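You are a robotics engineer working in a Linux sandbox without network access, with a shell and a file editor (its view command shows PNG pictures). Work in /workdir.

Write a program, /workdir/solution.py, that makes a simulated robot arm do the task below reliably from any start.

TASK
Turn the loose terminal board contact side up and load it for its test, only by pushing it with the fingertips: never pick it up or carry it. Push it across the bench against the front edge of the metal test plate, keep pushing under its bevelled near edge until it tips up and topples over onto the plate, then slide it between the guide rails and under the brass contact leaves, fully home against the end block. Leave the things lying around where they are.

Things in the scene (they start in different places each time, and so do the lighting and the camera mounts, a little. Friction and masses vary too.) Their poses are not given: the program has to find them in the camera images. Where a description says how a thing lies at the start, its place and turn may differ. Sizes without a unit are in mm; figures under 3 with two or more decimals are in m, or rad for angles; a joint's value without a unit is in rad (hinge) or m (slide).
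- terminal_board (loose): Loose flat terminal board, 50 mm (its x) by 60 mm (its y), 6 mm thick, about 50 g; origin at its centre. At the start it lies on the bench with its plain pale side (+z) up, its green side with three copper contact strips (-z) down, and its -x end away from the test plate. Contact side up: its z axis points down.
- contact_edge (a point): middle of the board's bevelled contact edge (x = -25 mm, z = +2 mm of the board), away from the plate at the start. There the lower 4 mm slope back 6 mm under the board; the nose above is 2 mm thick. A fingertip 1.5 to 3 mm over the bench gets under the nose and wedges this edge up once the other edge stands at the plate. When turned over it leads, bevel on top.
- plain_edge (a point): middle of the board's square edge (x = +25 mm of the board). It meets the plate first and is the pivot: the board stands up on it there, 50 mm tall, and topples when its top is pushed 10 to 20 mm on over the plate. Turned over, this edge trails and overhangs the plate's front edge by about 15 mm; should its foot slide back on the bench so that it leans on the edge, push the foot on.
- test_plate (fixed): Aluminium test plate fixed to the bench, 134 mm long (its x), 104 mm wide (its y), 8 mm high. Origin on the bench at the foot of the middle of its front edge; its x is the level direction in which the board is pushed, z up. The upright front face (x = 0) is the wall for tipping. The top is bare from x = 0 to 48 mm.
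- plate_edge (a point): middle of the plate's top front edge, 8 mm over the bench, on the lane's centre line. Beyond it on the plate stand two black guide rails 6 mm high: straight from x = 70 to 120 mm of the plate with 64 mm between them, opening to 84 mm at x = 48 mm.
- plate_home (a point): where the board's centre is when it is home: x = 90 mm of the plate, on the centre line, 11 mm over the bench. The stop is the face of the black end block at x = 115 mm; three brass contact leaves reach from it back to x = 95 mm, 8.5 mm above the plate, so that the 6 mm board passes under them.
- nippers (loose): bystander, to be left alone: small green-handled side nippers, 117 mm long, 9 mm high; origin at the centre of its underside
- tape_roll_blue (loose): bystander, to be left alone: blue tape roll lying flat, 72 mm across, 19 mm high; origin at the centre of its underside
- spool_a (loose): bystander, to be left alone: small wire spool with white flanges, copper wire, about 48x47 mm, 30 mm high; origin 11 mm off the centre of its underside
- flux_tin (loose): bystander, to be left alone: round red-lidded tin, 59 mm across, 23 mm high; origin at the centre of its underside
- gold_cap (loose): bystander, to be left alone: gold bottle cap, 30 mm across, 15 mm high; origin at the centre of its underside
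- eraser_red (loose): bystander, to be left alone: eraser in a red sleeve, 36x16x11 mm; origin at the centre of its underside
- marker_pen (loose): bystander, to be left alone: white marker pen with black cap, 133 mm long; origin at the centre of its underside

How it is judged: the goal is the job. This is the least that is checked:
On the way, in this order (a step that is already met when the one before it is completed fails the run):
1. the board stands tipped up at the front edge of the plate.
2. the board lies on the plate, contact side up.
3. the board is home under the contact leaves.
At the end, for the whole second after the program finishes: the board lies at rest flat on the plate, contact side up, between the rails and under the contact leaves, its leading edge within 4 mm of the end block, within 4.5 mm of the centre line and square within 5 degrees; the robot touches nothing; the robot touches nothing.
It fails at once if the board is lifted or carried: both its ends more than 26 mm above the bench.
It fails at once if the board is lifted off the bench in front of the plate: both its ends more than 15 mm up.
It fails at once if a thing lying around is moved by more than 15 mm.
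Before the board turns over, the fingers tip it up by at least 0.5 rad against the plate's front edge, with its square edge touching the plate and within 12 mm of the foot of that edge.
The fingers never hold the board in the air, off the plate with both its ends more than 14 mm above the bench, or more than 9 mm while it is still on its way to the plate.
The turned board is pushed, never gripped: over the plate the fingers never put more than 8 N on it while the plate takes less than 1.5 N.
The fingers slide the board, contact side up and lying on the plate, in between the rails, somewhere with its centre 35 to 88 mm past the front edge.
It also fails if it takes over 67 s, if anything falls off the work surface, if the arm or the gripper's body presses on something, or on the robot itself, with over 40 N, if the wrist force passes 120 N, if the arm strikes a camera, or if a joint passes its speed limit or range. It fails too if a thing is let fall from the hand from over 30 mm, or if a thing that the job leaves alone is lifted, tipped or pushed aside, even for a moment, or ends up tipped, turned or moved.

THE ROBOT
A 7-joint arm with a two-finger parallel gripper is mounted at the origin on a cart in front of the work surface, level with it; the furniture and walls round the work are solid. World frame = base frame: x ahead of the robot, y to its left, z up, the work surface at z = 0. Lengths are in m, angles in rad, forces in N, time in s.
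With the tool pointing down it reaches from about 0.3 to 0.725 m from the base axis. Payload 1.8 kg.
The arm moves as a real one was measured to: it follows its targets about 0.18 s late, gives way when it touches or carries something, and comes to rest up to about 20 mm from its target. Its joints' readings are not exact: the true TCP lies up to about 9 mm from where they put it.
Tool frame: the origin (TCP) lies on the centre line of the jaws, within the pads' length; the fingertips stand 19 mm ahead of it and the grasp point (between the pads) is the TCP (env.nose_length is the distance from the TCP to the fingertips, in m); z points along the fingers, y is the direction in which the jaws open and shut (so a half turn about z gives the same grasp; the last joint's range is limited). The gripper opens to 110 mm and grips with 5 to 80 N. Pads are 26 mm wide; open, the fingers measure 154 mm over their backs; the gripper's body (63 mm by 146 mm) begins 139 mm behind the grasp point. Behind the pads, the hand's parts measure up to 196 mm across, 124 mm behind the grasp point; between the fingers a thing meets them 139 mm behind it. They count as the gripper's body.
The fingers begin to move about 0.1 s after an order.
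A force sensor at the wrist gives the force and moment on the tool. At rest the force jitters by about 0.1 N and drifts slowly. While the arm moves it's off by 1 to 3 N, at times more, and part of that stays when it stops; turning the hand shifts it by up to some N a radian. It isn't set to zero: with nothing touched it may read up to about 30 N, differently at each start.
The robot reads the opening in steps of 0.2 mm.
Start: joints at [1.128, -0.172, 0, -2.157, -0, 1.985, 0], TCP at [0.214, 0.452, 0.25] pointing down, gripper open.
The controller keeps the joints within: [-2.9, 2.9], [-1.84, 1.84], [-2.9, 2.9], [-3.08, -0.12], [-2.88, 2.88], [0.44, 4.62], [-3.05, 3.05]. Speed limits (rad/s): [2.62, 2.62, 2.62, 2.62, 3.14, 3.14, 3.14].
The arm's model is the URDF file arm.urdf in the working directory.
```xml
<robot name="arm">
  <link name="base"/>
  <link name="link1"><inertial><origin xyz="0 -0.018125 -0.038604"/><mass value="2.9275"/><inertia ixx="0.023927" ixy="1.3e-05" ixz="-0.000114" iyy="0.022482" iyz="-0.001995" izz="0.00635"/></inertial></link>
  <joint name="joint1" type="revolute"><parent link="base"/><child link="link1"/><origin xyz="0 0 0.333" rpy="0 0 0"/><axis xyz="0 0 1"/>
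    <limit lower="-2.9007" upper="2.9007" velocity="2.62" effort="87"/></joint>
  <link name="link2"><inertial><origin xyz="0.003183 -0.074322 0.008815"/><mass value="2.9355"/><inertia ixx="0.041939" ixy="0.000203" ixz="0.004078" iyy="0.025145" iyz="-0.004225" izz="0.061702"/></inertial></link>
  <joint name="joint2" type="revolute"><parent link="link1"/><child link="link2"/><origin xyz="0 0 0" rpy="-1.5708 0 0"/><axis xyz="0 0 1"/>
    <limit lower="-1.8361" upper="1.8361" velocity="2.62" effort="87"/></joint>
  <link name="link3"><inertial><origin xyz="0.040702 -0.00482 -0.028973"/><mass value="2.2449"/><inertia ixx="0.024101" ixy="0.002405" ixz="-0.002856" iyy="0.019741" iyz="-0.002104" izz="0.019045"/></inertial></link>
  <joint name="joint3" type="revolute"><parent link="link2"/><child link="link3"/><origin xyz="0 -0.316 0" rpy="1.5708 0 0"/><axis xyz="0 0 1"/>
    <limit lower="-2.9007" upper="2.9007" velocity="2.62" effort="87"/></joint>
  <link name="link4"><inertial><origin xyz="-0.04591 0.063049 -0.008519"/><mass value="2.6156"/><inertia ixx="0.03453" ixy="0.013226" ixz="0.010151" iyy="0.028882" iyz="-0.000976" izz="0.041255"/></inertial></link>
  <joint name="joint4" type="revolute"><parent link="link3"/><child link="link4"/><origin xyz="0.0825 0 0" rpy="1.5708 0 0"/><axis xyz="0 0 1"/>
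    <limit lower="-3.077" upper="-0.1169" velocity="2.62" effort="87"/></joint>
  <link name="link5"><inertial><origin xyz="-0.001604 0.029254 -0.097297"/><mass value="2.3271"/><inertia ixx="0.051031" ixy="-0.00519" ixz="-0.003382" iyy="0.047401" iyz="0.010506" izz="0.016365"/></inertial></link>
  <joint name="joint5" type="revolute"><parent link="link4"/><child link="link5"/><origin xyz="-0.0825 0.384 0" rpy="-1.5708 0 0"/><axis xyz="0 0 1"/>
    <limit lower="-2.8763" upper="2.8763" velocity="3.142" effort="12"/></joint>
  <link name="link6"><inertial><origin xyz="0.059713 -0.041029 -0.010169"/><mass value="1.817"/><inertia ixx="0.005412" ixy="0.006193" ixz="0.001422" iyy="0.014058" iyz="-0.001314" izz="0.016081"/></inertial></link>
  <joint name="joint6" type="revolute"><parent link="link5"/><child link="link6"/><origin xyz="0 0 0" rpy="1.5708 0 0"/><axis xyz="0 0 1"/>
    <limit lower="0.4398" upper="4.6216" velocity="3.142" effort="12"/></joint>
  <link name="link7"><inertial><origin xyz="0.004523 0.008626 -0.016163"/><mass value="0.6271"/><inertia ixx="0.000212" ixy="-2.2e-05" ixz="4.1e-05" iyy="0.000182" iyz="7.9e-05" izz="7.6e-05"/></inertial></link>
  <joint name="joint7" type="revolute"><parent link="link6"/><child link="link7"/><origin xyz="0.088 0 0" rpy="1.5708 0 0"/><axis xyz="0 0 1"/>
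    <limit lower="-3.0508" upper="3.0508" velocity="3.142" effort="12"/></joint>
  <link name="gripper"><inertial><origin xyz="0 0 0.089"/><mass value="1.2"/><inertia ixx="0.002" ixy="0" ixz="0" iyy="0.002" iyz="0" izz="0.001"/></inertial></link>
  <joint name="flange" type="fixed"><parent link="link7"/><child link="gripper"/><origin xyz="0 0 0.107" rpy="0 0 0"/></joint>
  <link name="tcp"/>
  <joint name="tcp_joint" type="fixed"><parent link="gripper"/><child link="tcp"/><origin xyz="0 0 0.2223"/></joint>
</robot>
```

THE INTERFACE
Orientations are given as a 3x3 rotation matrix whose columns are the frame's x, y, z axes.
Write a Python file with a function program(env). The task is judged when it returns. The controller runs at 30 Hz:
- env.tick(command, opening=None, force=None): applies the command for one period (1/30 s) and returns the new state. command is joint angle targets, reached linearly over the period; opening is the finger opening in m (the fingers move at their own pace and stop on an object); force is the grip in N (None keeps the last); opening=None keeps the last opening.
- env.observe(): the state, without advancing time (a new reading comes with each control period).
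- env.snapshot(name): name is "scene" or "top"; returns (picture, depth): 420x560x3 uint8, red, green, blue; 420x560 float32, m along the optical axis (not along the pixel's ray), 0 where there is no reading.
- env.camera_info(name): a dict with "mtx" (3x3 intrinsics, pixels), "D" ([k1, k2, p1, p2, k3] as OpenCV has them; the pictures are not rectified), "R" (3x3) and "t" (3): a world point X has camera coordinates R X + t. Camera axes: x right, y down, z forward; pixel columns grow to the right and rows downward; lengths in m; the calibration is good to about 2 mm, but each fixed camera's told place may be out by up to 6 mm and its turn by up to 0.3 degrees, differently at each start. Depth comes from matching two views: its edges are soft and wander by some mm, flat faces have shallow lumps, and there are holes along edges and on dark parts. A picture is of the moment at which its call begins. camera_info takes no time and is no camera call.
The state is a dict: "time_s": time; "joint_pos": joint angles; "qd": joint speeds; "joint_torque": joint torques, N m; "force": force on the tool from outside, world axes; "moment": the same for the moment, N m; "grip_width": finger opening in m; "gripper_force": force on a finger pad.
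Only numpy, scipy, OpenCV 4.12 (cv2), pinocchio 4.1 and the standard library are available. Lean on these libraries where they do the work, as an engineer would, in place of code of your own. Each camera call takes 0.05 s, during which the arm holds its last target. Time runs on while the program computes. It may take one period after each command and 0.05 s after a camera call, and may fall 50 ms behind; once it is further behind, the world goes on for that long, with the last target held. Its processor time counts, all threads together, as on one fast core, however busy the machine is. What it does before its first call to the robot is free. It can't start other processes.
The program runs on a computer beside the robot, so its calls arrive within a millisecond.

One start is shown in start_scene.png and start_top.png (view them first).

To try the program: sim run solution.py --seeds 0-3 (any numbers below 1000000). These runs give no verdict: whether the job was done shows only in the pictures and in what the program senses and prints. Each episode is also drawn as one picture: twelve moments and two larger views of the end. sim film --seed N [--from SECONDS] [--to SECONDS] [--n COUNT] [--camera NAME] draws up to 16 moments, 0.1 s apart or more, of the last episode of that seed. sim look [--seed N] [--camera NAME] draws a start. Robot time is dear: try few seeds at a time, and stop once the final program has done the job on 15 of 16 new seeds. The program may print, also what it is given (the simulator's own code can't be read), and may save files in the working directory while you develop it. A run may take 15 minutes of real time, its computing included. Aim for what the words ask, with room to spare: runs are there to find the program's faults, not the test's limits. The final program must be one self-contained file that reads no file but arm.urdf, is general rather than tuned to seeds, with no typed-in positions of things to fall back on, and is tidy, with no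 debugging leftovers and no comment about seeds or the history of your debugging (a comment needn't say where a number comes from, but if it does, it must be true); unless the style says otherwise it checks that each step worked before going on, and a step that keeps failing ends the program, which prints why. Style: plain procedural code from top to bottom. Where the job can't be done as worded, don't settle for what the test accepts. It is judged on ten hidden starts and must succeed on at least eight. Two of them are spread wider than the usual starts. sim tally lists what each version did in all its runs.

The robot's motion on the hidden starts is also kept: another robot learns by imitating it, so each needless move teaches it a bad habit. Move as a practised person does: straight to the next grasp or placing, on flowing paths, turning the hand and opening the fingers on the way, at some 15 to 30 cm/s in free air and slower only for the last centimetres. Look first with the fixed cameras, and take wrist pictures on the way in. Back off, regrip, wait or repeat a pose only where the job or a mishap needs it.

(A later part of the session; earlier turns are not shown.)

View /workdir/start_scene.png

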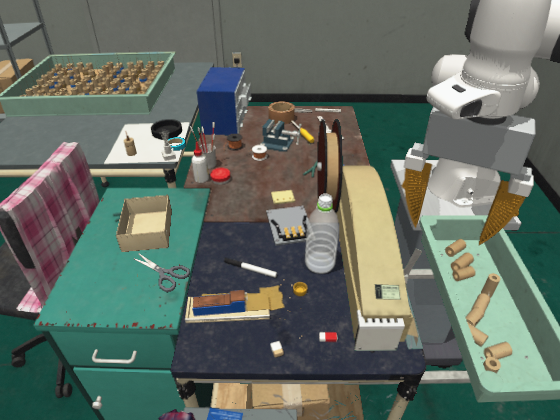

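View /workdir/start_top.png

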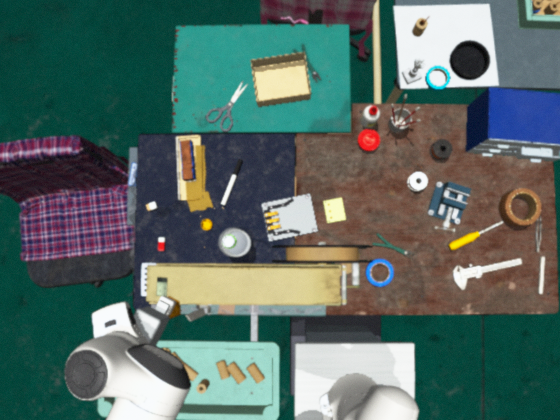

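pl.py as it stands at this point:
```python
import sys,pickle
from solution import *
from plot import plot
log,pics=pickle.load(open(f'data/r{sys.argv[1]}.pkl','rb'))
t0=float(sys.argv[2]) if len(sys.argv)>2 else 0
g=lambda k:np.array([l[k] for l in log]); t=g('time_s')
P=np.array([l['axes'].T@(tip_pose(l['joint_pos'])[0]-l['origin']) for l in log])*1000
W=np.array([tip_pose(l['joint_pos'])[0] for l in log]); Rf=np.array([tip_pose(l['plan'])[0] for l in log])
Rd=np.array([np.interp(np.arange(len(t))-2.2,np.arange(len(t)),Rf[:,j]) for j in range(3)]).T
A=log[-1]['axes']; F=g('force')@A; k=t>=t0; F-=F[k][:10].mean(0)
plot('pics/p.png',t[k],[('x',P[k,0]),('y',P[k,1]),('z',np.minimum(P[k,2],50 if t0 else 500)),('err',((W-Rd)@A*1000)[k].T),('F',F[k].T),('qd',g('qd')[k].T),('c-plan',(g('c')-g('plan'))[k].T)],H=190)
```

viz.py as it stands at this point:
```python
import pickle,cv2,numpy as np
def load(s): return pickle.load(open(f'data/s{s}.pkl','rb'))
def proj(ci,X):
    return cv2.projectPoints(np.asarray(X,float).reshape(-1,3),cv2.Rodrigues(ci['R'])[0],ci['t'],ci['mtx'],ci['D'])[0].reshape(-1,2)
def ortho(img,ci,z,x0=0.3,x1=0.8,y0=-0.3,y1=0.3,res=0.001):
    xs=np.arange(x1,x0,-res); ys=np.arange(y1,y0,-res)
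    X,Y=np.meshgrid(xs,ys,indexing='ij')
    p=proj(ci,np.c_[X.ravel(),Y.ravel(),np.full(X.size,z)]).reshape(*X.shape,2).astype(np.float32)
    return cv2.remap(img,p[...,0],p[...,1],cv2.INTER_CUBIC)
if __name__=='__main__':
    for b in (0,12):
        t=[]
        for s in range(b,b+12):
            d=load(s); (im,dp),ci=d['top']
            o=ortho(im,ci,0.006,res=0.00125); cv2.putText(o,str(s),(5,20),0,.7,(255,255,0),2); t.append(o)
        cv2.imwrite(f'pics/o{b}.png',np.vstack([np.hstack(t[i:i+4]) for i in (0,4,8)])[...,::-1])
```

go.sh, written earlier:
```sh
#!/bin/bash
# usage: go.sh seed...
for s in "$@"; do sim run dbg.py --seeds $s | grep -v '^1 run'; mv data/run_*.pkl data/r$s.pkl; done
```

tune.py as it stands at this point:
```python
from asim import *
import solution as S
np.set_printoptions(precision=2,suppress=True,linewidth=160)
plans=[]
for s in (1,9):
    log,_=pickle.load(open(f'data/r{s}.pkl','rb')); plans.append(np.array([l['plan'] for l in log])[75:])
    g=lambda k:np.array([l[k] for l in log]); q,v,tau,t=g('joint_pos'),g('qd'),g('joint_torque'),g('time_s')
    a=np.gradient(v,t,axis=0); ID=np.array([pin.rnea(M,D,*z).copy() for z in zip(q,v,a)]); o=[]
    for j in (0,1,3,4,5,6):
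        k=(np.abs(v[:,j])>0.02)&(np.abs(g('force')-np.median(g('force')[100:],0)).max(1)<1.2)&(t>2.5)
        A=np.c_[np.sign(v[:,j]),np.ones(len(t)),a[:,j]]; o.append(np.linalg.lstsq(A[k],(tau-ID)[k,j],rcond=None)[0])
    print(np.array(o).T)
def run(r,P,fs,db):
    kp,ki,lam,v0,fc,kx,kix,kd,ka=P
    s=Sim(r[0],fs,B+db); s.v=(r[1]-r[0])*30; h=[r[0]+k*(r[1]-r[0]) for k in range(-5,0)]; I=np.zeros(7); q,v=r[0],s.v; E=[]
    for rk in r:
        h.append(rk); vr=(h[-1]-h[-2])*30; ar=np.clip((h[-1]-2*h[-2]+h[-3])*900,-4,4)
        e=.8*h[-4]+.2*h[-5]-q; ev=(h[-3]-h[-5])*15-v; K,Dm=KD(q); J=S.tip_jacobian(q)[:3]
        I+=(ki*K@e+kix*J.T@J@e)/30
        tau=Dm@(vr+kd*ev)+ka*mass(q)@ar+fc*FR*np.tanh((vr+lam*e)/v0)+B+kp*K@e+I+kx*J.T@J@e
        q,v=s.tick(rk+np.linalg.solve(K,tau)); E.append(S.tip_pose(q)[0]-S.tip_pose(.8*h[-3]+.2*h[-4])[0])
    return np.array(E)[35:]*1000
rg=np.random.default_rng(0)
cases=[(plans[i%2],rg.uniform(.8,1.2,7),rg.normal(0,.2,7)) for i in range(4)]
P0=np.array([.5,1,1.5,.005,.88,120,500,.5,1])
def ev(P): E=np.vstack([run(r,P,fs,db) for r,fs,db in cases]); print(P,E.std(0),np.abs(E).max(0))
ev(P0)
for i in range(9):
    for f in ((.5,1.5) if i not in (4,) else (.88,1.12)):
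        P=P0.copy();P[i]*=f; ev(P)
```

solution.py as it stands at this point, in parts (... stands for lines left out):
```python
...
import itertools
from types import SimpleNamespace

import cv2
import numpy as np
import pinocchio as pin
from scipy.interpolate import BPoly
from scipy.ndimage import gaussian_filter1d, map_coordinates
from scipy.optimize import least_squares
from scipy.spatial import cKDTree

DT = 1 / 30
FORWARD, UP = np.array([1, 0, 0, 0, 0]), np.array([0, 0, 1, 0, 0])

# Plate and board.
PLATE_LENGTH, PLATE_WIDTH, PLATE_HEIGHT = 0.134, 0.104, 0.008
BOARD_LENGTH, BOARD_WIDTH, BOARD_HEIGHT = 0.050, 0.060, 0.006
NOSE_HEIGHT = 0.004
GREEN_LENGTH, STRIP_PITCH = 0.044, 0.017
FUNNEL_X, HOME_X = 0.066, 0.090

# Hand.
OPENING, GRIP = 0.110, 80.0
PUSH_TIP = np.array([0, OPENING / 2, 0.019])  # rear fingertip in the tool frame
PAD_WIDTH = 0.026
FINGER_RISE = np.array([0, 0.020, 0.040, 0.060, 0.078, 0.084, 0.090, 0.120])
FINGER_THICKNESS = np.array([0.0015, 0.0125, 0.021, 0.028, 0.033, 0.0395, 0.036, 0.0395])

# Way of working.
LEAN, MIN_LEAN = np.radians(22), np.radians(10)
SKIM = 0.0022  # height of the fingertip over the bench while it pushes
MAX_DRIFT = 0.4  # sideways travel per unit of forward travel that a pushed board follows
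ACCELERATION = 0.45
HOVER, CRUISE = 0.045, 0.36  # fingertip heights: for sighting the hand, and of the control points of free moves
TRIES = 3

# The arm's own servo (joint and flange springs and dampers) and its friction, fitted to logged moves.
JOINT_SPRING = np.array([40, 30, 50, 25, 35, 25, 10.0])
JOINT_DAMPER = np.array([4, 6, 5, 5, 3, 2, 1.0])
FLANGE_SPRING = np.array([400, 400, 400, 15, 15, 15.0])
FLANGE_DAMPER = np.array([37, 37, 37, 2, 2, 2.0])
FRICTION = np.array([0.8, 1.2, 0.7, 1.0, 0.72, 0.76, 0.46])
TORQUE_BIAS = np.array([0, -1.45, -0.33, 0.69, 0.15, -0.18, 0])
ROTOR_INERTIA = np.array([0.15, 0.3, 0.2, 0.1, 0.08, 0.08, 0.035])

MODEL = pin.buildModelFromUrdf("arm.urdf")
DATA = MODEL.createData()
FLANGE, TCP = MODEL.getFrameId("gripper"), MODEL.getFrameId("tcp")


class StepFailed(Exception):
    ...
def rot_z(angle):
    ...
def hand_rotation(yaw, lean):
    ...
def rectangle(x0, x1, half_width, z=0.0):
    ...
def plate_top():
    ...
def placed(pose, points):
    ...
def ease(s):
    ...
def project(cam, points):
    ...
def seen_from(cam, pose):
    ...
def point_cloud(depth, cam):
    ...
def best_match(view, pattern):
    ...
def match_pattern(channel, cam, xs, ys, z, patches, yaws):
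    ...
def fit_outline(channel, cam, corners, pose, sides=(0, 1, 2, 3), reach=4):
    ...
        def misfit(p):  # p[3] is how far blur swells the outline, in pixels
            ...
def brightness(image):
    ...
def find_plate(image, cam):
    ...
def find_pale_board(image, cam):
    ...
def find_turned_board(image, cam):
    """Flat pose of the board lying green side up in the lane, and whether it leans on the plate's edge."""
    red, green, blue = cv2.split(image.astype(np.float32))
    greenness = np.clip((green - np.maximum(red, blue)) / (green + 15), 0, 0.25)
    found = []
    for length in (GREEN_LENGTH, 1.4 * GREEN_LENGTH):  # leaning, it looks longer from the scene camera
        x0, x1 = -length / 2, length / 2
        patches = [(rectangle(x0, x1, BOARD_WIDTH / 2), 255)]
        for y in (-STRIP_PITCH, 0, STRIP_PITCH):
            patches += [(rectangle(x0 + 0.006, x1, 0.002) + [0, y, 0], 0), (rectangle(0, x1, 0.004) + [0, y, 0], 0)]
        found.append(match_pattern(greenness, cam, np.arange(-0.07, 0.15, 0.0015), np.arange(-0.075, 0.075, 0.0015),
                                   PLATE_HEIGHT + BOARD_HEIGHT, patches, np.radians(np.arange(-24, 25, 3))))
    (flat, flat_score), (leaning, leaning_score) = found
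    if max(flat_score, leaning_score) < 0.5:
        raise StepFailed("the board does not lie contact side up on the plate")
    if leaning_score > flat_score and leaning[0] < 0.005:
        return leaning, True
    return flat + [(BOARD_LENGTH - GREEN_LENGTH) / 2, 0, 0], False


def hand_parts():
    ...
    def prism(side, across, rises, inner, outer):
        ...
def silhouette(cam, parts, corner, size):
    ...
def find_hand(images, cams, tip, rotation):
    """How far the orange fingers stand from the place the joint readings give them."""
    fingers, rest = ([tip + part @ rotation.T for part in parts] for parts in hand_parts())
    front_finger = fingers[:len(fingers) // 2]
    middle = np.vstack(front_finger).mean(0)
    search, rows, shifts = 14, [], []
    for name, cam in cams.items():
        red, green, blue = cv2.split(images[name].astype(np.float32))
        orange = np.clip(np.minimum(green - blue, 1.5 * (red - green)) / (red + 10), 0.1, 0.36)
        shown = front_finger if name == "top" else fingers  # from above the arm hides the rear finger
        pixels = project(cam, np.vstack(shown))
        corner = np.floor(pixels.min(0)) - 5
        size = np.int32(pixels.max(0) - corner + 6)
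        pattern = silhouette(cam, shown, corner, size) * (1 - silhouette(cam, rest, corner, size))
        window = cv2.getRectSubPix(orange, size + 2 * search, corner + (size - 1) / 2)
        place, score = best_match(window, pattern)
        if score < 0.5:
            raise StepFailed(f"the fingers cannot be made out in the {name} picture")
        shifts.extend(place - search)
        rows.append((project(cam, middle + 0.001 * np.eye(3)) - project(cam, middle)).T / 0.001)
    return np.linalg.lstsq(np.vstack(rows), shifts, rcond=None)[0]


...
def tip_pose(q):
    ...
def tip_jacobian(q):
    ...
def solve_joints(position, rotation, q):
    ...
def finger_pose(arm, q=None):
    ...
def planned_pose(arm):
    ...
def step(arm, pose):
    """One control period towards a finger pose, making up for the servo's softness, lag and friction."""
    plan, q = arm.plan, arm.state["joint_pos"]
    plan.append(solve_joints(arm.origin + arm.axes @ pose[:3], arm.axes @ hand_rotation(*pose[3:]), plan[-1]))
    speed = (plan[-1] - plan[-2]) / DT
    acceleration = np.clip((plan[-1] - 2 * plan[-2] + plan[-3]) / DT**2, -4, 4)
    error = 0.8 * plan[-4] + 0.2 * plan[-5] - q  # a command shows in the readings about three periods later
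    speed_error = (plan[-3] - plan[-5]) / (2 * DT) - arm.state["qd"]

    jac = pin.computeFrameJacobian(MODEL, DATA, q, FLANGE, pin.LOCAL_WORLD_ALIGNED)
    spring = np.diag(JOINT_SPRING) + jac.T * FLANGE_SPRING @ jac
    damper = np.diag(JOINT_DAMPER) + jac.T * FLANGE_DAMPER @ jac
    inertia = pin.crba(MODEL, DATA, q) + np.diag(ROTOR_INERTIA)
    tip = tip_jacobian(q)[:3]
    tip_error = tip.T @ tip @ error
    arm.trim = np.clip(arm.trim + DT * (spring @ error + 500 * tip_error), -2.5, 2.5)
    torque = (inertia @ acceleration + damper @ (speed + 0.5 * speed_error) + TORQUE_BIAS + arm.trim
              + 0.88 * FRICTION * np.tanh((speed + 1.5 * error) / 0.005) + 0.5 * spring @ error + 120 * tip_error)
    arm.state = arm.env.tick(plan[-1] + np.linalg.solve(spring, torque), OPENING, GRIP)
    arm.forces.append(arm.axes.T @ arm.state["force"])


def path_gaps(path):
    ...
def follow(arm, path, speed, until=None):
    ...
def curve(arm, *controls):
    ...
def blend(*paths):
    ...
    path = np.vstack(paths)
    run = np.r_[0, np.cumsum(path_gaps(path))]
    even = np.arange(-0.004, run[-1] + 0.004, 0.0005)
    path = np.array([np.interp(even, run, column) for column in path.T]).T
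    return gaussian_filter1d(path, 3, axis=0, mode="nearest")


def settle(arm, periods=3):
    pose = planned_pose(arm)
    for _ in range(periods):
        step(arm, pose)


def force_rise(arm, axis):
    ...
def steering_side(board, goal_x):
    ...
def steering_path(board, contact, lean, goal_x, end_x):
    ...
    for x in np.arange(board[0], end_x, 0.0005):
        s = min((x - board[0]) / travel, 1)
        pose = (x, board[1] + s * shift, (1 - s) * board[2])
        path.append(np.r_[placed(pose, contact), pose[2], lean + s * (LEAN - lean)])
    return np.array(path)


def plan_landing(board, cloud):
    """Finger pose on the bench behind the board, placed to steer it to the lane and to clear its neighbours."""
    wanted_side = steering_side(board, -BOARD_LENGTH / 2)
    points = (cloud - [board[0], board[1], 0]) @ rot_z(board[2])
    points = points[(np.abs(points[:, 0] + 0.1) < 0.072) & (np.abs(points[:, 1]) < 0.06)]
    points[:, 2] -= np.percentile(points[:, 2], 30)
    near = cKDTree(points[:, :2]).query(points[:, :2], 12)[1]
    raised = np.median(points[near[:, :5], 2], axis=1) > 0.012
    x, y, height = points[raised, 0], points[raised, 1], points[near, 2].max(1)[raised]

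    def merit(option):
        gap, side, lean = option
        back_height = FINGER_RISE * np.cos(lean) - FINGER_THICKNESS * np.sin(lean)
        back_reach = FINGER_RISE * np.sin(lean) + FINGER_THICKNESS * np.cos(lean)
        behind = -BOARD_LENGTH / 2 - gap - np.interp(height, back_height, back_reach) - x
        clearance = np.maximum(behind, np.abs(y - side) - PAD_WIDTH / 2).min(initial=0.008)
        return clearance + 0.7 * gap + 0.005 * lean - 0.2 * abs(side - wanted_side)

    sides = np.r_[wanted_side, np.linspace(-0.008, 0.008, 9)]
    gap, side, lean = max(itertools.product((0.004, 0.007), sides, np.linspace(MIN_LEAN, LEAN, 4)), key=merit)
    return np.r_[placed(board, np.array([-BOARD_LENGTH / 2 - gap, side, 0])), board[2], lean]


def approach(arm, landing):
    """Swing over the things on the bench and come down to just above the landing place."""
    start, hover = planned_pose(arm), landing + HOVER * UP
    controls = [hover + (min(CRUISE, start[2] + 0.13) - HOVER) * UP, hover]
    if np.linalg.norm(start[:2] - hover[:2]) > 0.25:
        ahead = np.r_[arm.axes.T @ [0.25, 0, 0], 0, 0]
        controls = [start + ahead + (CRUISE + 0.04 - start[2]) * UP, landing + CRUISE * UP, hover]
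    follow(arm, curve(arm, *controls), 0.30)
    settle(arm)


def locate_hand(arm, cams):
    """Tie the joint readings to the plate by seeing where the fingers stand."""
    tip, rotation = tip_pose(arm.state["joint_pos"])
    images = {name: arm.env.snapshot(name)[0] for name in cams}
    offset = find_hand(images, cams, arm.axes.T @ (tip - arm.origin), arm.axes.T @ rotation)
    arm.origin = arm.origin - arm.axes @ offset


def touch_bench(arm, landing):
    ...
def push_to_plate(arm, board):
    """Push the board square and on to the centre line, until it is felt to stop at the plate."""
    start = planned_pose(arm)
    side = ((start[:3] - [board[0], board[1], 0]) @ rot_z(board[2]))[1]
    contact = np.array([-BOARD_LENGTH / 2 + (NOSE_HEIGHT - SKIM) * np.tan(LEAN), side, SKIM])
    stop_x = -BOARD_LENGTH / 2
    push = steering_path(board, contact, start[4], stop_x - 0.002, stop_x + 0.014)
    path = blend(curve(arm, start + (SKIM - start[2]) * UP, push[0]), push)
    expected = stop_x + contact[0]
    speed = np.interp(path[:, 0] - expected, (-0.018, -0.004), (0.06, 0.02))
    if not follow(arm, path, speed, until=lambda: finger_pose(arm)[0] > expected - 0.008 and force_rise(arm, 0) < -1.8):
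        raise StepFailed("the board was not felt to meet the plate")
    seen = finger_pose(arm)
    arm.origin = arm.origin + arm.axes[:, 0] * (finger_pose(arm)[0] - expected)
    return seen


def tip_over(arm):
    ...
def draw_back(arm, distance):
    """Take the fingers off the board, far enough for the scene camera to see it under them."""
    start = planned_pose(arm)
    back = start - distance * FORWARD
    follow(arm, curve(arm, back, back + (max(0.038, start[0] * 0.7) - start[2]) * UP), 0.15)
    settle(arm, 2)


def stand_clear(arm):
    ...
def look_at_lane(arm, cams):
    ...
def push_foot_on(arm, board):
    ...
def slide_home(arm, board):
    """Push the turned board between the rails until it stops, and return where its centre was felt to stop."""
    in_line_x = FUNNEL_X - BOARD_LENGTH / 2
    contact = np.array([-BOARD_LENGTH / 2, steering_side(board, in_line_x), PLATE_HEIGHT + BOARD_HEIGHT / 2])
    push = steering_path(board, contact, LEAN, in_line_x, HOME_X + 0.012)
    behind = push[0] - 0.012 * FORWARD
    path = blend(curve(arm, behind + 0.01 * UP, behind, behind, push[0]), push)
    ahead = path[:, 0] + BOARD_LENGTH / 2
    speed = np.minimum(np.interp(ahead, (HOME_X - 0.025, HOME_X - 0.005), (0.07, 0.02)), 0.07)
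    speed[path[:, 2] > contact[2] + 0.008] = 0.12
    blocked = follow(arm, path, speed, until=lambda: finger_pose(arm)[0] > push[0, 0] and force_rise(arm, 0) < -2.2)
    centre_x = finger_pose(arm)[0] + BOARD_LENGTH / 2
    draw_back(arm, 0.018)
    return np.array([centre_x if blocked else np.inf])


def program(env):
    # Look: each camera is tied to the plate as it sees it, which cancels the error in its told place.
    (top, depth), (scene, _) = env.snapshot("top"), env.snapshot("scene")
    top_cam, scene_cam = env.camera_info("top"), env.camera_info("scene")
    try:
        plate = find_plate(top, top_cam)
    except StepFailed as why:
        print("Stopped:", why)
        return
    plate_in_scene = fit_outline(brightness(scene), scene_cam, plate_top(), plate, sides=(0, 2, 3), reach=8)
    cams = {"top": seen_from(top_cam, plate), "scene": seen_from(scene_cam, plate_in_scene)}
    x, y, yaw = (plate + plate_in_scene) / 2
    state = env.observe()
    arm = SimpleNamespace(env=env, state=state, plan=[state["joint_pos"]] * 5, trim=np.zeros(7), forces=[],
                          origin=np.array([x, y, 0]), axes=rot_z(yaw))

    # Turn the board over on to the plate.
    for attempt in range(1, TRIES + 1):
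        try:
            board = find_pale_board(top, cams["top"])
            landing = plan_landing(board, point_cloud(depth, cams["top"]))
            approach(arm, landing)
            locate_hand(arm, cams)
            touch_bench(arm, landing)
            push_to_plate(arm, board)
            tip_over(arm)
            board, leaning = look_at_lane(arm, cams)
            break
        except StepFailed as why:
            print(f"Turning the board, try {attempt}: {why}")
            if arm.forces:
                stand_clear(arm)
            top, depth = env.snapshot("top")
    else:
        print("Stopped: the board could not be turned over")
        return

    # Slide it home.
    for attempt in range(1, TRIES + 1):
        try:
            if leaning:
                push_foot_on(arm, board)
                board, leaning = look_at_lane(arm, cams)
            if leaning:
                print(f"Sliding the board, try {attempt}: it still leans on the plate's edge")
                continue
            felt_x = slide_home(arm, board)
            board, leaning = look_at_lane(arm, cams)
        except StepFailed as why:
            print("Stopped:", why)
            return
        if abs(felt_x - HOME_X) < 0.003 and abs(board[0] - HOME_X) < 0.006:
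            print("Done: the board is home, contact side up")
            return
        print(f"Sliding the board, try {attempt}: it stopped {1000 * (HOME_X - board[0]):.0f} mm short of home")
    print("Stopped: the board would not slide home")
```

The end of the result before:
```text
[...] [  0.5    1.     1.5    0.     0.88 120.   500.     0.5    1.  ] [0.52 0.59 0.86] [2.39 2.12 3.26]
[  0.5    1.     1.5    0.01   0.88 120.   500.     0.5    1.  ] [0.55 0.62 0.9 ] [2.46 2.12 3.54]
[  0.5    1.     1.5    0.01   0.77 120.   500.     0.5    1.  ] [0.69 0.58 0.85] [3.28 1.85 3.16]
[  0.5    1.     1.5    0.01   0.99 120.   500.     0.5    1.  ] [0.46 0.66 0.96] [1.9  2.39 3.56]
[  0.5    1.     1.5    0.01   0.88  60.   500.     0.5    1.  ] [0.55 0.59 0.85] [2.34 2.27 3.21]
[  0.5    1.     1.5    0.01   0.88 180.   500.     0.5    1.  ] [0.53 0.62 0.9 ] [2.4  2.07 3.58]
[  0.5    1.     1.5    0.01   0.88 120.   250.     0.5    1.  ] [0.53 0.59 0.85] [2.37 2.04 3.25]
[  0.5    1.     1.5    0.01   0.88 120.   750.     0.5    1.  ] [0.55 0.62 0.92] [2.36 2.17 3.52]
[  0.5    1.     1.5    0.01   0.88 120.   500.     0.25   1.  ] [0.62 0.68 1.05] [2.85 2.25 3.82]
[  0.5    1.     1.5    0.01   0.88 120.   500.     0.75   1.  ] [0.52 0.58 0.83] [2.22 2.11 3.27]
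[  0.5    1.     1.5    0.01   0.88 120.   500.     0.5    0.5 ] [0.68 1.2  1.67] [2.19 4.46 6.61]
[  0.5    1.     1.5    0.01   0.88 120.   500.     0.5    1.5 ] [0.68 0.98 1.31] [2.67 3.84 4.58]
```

```bash
cd /workdir; python - <<'E'
s=open('tune.py').read()
s=s[:s.index('def run(')].replace("    print(np.array(o).T)\n","")+'''
from scipy.ndimage import gaussian_filter1d
def run(r,P,fs,db):
    kp,ki,lam,v0,fc,kx,kix,kd,cen,sm=P
    if sm: r=gaussian_filter1d(r,sm,axis=0,mode='nearest')[4:]
    s=Sim(r[0],fs,B+db); s.v=(r[1]-r[0])*30; h=[r[0]+k*(r[1]-r[0]) for k in range(-7,0)]; I=np.zeros(7); q,v=r[0],s.v; E=[]
    at=lambda d:(1-d%1)*h[-1-int(d)]+(d%1)*h[-2-int(d)]
    for rk in r:
        h.append(rk); vr=(at(max(cen-.5,0))-at(max(cen-.5,0)+1))*30; ar=np.clip((h[-1]-2*h[-2]+h[-3])*900,-4,4)
        e=at(3.2+cen)-q; ev=(at(2.2+cen)-at(4.2+cen))*15-v; K,Dm=KD(q); J=S.tip_jacobian(q)[:3]
        I+=(ki*K@e+kix*J.T@J@e)/30
        tau=Dm@(vr+kd*ev)+mass(q)@ar+fc*FR*np.tanh((vr+lam*e)/v0)+B+kp*K@e+I+kx*J.T@J@e
        q,v=s.tick(at(cen)+np.linalg.solve(K,tau)); E.append(S.tip_pose(q)[0]-S.tip_pose(at(2.2+cen))[0])
    return np.array(E)[35:]*1000
rg=np.random.default_rng(0)
cases=[(plans[i%2],rg.uniform(.9,1.1,7),rg.normal(0,.15,7)) for i in range(4)]
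def ev(P): E=np.vstack([run(r,P,fs,db) for r,fs,db in cases]); print(P,E.std(0),np.abs(E).max(0))
for cen in (0,.5,1):
  for sm in (0,1.5): ev([.4,1,1.5,.005,.92,120,400,.55,cen,sm])
'''
open('tune2.py','w').write(s)
E
OMP_NUM_THREADS=1 python tune2.py
```

```text
[0.4, 1, 1.5, 0.005, 0.92, 120, 400, 0.55, 0, 0] [0.36 0.57 0.81] [1.31 2.12 3.22]
[0.4, 1, 1.5, 0.005, 0.92, 120, 400, 0.55, 0, 1.5] [0.36 0.49 0.69] [1.45 1.88 2.77]
[0.4, 1, 1.5, 0.005, 0.92, 120, 400, 0.55, 0.5, 0] [0.32 0.29 0.43] [1.44 1.22 1.5 ]
[0.4, 1, 1.5, 0.005, 0.92, 120, 400, 0.55, 0.5, 1.5] [0.32 0.28 0.37] [1.48 0.93 1.4 ]
[0.4, 1, 1.5, 0.005, 0.92, 120, 400, 0.55, 1, 0] [0.31 0.21 0.37] [1.47 0.98 1.97]
[0.4, 1, 1.5, 0.005, 0.92, 120, 400, 0.55, 1, 1.5] [0.31 0.21 0.34] [1.44 0.84 1.37]
```

```bash
cd /workdir; python - <<'E'
s=open('solution.py').read()
def rep(a,b):
    global s
    assert a in s,a
    s=s.replace(a,b)
rep("speed = (plan[-1] - plan[-2]) / DT","speed = (plan[-1] - plan[-3]) / (2 * DT)")
rep("0.8 * plan[-4] + 0.2 * plan[-5] - q","0.8 * plan[-5] + 0.2 * plan[-6] - q")
rep("(plan[-3] - plan[-5]) / (2 * DT)","(plan[-4] - plan[-6]) / (2 * DT)")
rep("tick(plan[-1] +","tick(plan[-2] +")
rep("500 * tip_error","400 * tip_error"); rep("0.88 * FRICTION","0.92 * FRICTION"); rep("0.5 * spring @","0.4 * spring @")
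rep("[0.8, 1.2, 0.7, 1.0, 0.72, 0.76, 0.46]","[0.76, 1.15, 0.7, 0.97, 0.72, 0.86, 0.46]")
rep("[0, -1.45, -0.33, 0.69, 0.15, -0.18, 0]","[0.04, -1.45, -0.33, 0.52, 0.1, -0.2, 0]")
rep("[0.15, 0.3, 0.2, 0.1, 0.08, 0.08, 0.035]","[0.15, 0.23, 0.2, 0.14, 0.05, 0.05, 0.04]")
rep("-BOARD_LENGTH / 2 + (NOSE_HEIGHT - SKIM) * np.tan(LEAN), side","-BOARD_LENGTH / 2, side"); rep("NOSE_HEIGHT = 0.004\n","")
rep("PLATE_HEIGHT + BOARD_HEIGHT / 2])","PLATE_HEIGHT + 0.0025])")
rep('plan=[state["joint_pos"]] * 5','plan=[state["joint_pos"]] * 6')
rep("def settle(arm, periods=3)","def settle(arm, periods=4)"); rep("settle(arm, 2)","settle(arm, 3)")
a=s.index("def approach("); b=s.index("def locate_hand(")
s=s[:a]+'''def approach(arm, landing, top_cam):
    """Swing over the things on the bench and come down above the landing place, in view of both cameras."""
    to_camera = rot_z(-landing[3]) @ (-top_cam["R"].T @ top_cam["t"] - landing[:3])
    lean = max(LEAN, SIGHT_LEAN - np.arctan2(to_camera[0], to_camera[2]))
    start, hover = planned_pose(arm), np.r_[landing[:2], HOVER, landing[3], lean]
    controls = [hover + (CRUISE - HOVER) * UP, hover]
    if np.linalg.norm(start[:2] - hover[:2]) > 0.25:
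        away_from_robot = np.r_[arm.axes.T @ [0.25, 0, 0], 0, 0]
        controls.insert(0, start + away_from_robot + (CRUISE - start[2]) * UP)
    follow(arm, curve(arm, *controls), 0.30)
    settle(arm)


'''+s[b:]
rep("HOVER, CRUISE = 0.045, 0.36","HOVER, CRUISE = 0.045, 0.38")
rep("SKIM = ","SIGHT_LEAN = np.radians(29)  # from the top camera's line of sight, so that the wrist does not hide the finger\nSKIM = ")
rep("approach(arm, landing)\n",'approach(arm, landing, cams["top"])\n')
rep('plan_landing(board, point_cloud(depth, cams["top"]))','plan_landing(board, cloud)')
rep("    x, y, yaw = (plate","    cloud = point_cloud(depth, cams[\"top\"])\n    x, y, yaw = (plate")
rep('top, depth = env.snapshot("top")','top = env.snapshot("top")[0]')
rep("        shifts.extend(place - search)\n","        shifts.extend(place - search); print(name, round(score,2), end=' ')\n")
rep("    if max(flat_score, leaning_score) < 0.5:","    print(round(flat_score,2), round(leaning_score,2), end=' ')\n    if max(flat_score, leaning_score) < 0.5:")
open('solution.py','w').write(s)
E
./go.sh 14 21 8 6; python pl.py 14 3.3
```

View /workdir/pics/p.png

```text
seed 14: ran (13.1 s, 0.1 s of it while the program computed)
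  peaks (forces smoothed over 0.04 s; joint_speed as a share of its limit): {'wrist_N': 5.79, 'joint_speed': 0.27}
  printed:
    0.15 find_plate [ 634.3  141.7 1789.8] cpu 0.06
    0.20 find_pale_board [-63.2   0.6  86.2] 
    0.20 plan_landing [-92.6   4.1   0.   86.2 174.5] 
    top 0.95 scene 0.98 3.67 find_hand [12.5 -0.8  0.5] 
    4.87 touch_bench [2.8] cpu 0.05
    6.30 push_to_plate [-50.4   5.7   1.9   1.  380.3] cpu 0.06
    8.50 tip_over None cpu 0.08
    0.87 0.76 8.55 find_turned_board ['[10.4 -0.   0. ]', 'False'] 
    11.75 slide_home [90.6] cpu 0.12
    0.9 0.75 11.80 find_turned_board ['[90.1  0.6  0. ]', 'False'] 
    Done: the board is home, contact side up
seed 14 drawn, picture: /workdir/pics/film_34_14.png
seed 21: ran (12.75 s, 0.12 s of it while the program computed)
  peaks (forces smoothed over 0.04 s; joint_speed as a share of its limit): {'wrist_N': 4.02, 'joint_speed': 0.38}
  printed:
    0.17 find_plate [ 570.7  198.7 1322.3] cpu 0.07
    0.22 find_pale_board [ -63.7    8.5 -156.7] 
    0.22 plan_landing [ -95.2   14.4    0.  -156.7  384. ] 
    top 0.96 scene 0.97 3.38 find_hand [ 3.2 -0.8 -0.5] 
    4.62 touch_bench [1.2] cpu 0.05
    5.92 push_to_plate [-50.9   0.6   1.9  -0.5 383. ] cpu 0.05
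    8.22 tip_over None cpu 0.08
    0.81 0.72 8.27 find_turned_board ['[ 8.8 -0.2  0. ]', 'False'] 
    11.40 slide_home [90.3] cpu 0.13
    0.84 0.71 11.45 find_turned_board ['[90.1 -1.5  0. ]', 'False'] 
    Done: the board is home, contact side up
seed 21 drawn, picture: /workdir/pics/film_35_21.png
seed 8: ran (12.52 s, 0.12 s of it while the program computed)
  peaks (forces smoothed over 0.04 s; joint_speed as a share of its limit): {'wrist_N': 3.96, 'joint_speed': 0.26}
  printed:
    0.17 find_plate [ 553.5  158.8 1744. ] cpu 0.06
    0.22 find_pale_board [-51.6  -1.8 -50.9] 
    0.22 plan_landing [-83.6  -2.2   0.  -50.9 384. ] 
    top 0.9 scene 0.98 3.48 find_hand [ 0.8 -0.8 -0. ] 
    4.72 touch_bench [1.1] cpu 0.05
    5.78 push_to_plate [-51.   -2.7   1.4  -1.5 383.2] cpu 0.04
    8.05 tip_over None cpu 0.08
    0.81 0.71 8.10 find_turned_board ['[10.2 -1.1  0. ]', 'False'] 
    11.17 slide_home [90.1] cpu 0.12
    0.84 0.7 11.22 find_turned_board ['[91.3  0.9  0. ]', 'False'] 
    Done: the board is home, contact side up
seed 8 drawn, picture: /workdir/pics/film_36_8.png
seed 6: ran (12.66 s, 0.12 s of it while the program computed)
  peaks (forces smoothed over 0.04 s; joint_speed as a share of its limit): {'wrist_N': 4.65, 'joint_speed': 0.28}
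  printed:
    0.17 find_plate [ 472.6   23.1 1500.6] cpu 0.06
    0.23 find_pale_board [-46.5   2.6 -69.2] 
    0.23 plan_landing [-78.4   5.1   0.  -69.2 384. ] 
    top 0.92 scene 0.95 3.69 find_hand [ 1.6 -2.7  0.4] 
    4.89 touch_bench [1.3] cpu 0.05
    5.89 push_to_plate [-51.    0.    2.   -1.2 383.3] cpu 0.04
    8.16 tip_over None cpu 0.09
    0.89 0.77 8.21 find_turned_board ['[ 8.3 -0.2  0. ]', 'False'] 
    11.31 slide_home [90.4] cpu 0.12
    0.9 0.76 11.36 find_turned_board ['[90.6  0.9  0. ]', 'False'] 
    Done: the board is home, contact side up
seed 6 drawn, picture: /workdir/pics/film_37_6.png
```

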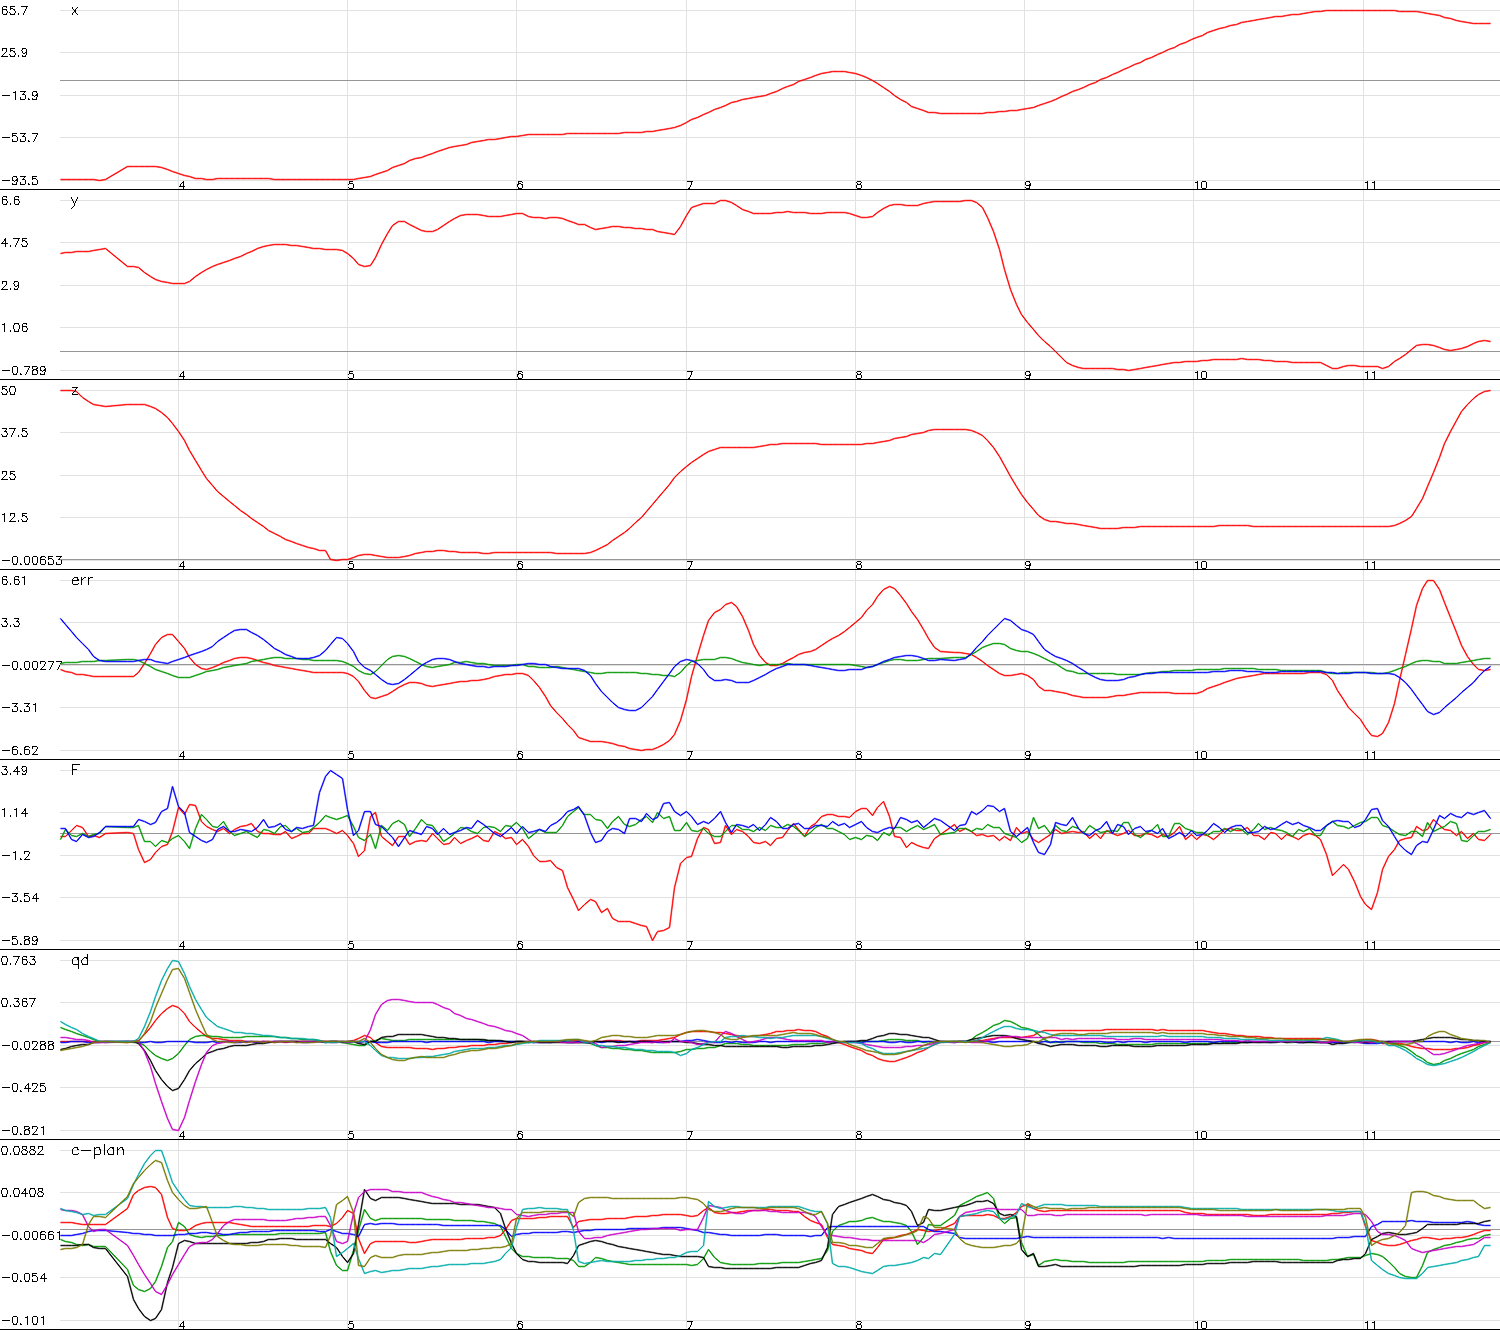

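```bash
cd /workdir; mkdir -p looks; time sim look --seed 100 --camera top; for s in $(seq 100 299); do f=$(sim look --seed $s --camera top | grep -o '/workdir[^ ]*png'); mv $f looks/$s.png; done; ls looks | wc -l; python -c "
import cv2; print(cv2.imread('looks/100.png').shape)"
```

```text
picture: /workdir/pics/look_2.png
200
(420, 560, 3)

real	0m3.053s
user	0m0.019s
sys	0m0.017s
```

```bash
cd /workdir; cat > survey.py <<'E'
from solution import *; from viz import load; import pickle
d=load(0); ref=d['top'][0][0]; cam=d['top'][1]
und=lambda im: cv2.undistort(im,cam['mtx'],cam['D'])
cam0=dict(cam,D=np.zeros(5)); sift=cv2.SIFT_create(contrastThreshold=.01)
g=lambda im:cv2.cvtColor(im,cv2.COLOR_RGB2GRAY)
mask=np.zeros((420,560),np.uint8); mask[0:310,130:]=255
k0,d0=sift.detectAndCompute(g(und(ref)),mask); out=[]; T={}
for s in range(100,300):
    im=und(cv2.imread(f'looks/{s}.png')[...,::-1].copy()); k,dd=sift.detectAndCompute(g(im),None)
    m=[a for a,b in cv2.BFMatcher().knnMatch(dd,d0,2) if a.distance<.8*b.distance]
    H,_=cv2.findHomography(np.float32([k[a.queryIdx].pt for a in m]),np.float32([k0[a.trainIdx].pt for a in m]),cv2.RANSAC,1.2)
    w=cv2.warpPerspective(im,H,(560,420))
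    try:
        p=find_plate(w,cam0); c=seen_from(cam0,p); b=find_pale_board(w,c)
    except StepFailed as e: print(s,e); continue
    cb=seen_from(c,b); xs=np.arange(-.12,-.027,.001); ys=np.arange(-.016,.016,.001)
    v=cv2.remap(w,project(cb,np.dstack([*np.meshgrid(xs,ys),np.full((len(ys),len(xs)),.02)])).astype(np.float32),None,1).astype(float)
    ob=((v.max(2)>170)|(v[...,1]>v[...,0]+15)).any(0)&(xs<-.031)
    out.append([s,*(p*[1000,1000,57.3]),*(b*[1000,1000,57.3]),-25-1000*xs[ob].max() if ob.any() else 99])
out=np.array(out); np.save('data/survey.npy',out); np.set_printoptions(precision=1,suppress=True,linewidth=150)
print(out.min(0),out.max(0),sep='\n')
for i,n in enumerate('px py pyaw bx by byaw gap'.split(),1):
    o=out[np.argsort(out[:,i])]; print(n); print(o[:(10 if n=='gap' else 3)]); n=='gap' or print(o[-3:])
E
python survey.py
```

```text
[100.  468.9 -32.   72.6 -95.2  -9.1 -11.   27. ]
[299.  656.2 206.5 106.7 -45.5   9.1  12.2  99. ]
px
[[200.  468.9 113.   78.6 -66.7   0.3  -3.1  99. ]
 [297.  471.1  28.4  83.1 -88.8  -8.4   0.2  99. ]
 [291.  472.5  62.6  74.4 -68.   -7.4  -9.5  75. ]]
[[176.  637.1 110.2 102.4 -54.1  -2.8  -7.5  60. ]
 [106.  646.5 116.5  88.6 -46.8  -6.8  -7.   99. ]
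 [208.  656.2 174.6  91.5 -48.3   5.6  10.3  72. ]]
py
[[285.  486.2 -32.   74.1 -79.    7.4   6.7  99. ]
 [114.  565.7 -28.2  96.8 -65.1   2.6   0.5  99. ]
 [182.  522.4 -22.2  82.8 -56.   -3.9  -6.   95. ]]
[[218.  556.3 199.9  94.4 -86.7  -4.6  -8.2  99. ]
 [232.  529.6 203.   81.8 -76.8  -4.4  -2.5  99. ]
 [128.  575.9 206.5 105.6 -90.9  -3.8   5.3  99. ]]
pyaw
[[283.  493.  118.2  72.6 -63.9  -1.9  -2.6  68. ]
 [209.  506.   79.2  73.  -88.2   4.5   5.   67. ]
 [216.  544.9  98.2  73.3 -48.6  -7.    1.2  99. ]]
[[219.  499.3 112.9 106.6 -84.2   5.8  -7.6  99. ]
 [135.  619.2 195.  106.6 -83.9  -5.6  -0.2  94. ]
 [230.  524.7  36.4 106.7 -75.1   7.3   9.6  77. ]]
bx
[[115.  565.5  60.4 100.9 -95.2  -6.8  -2.5  60. ]
 [240.  555.1 157.4  90.3 -94.9  -4.1   5.2  99. ]
 [253.  519.6   2.1  96.8 -94.9   3.9  -4.4  83. ]]
[[106.  646.5 116.5  88.6 -46.8  -6.8  -7.   99. ]
 [273.  484.5  77.1 102.4 -46.2   5.3  -1.4  99. ]
 [177.  619.6 158.2  94.2 -45.5  -4.   -5.5  99. ]]
by
[[189.  607.3 119.8 100.9 -88.   -9.1 -10.4  99. ]
 [119.  529.1  83.4  77.5 -57.3  -8.8 -10.7  99. ]
 [183.  488.8 109.9  91.  -82.8  -8.7   4.9  99. ]]
[[199.  628.5 187.1  77.2 -67.6   8.9  -9.7  99. ]
 [211.  594.1  69.6  94.7 -78.6   8.9   1.4  99. ]
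 [113.  571.   87.6  93.7 -72.3   9.1  -7.8  99. ]]
byaw
[[226.  623.9 161.4 101.3 -64.7  -7.  -11.   99. ]
 [279.  601.  130.3  78.6 -85.7  -3.7 -11.   99. ]
 [119.  529.1  83.4  77.5 -57.3  -8.8 -10.7  99. ]]
[[149.  501.7  68.1  98.2 -72.5  -4.8  11.6  99. ]
 [165.  583.8  83.3 105.  -52.5  -6.9  11.7  99. ]
 [158.  551.4 190.   92.9 -58.    8.6  12.2  99. ]]
gap
[[134.  588.4  15.4  99.4 -80.1   5.    3.7  27. ]
 [263.  570.1 -10.   92.7 -78.9  -6.7  -2.1  37. ]
 [234.  624.2  40.2  82.5 -69.9   3.7  -6.9  44. ]
 [288.  568.2  25.3 102.8 -86.2  -7.   -4.8  45. ]
 [229.  524.5 199.1  82.9 -63.4  -2.3  -2.6  46. ]
 [167.  532.3  24.6  78.  -55.5  -2.4   7.1  50. ]
 [220.  572.1  -9.1 104.2 -78.6   4.4  10.7  51. ]
 [246.  557.4   8.1  97.3 -56.8  -5.3  10.6  53. ]
 [174.  594.1  40.5 104.  -66.8   2.7   5.6  56. ]
 [202.  601.9  30.3  96.  -79.9  -1.8   7.8  56. ]]
```

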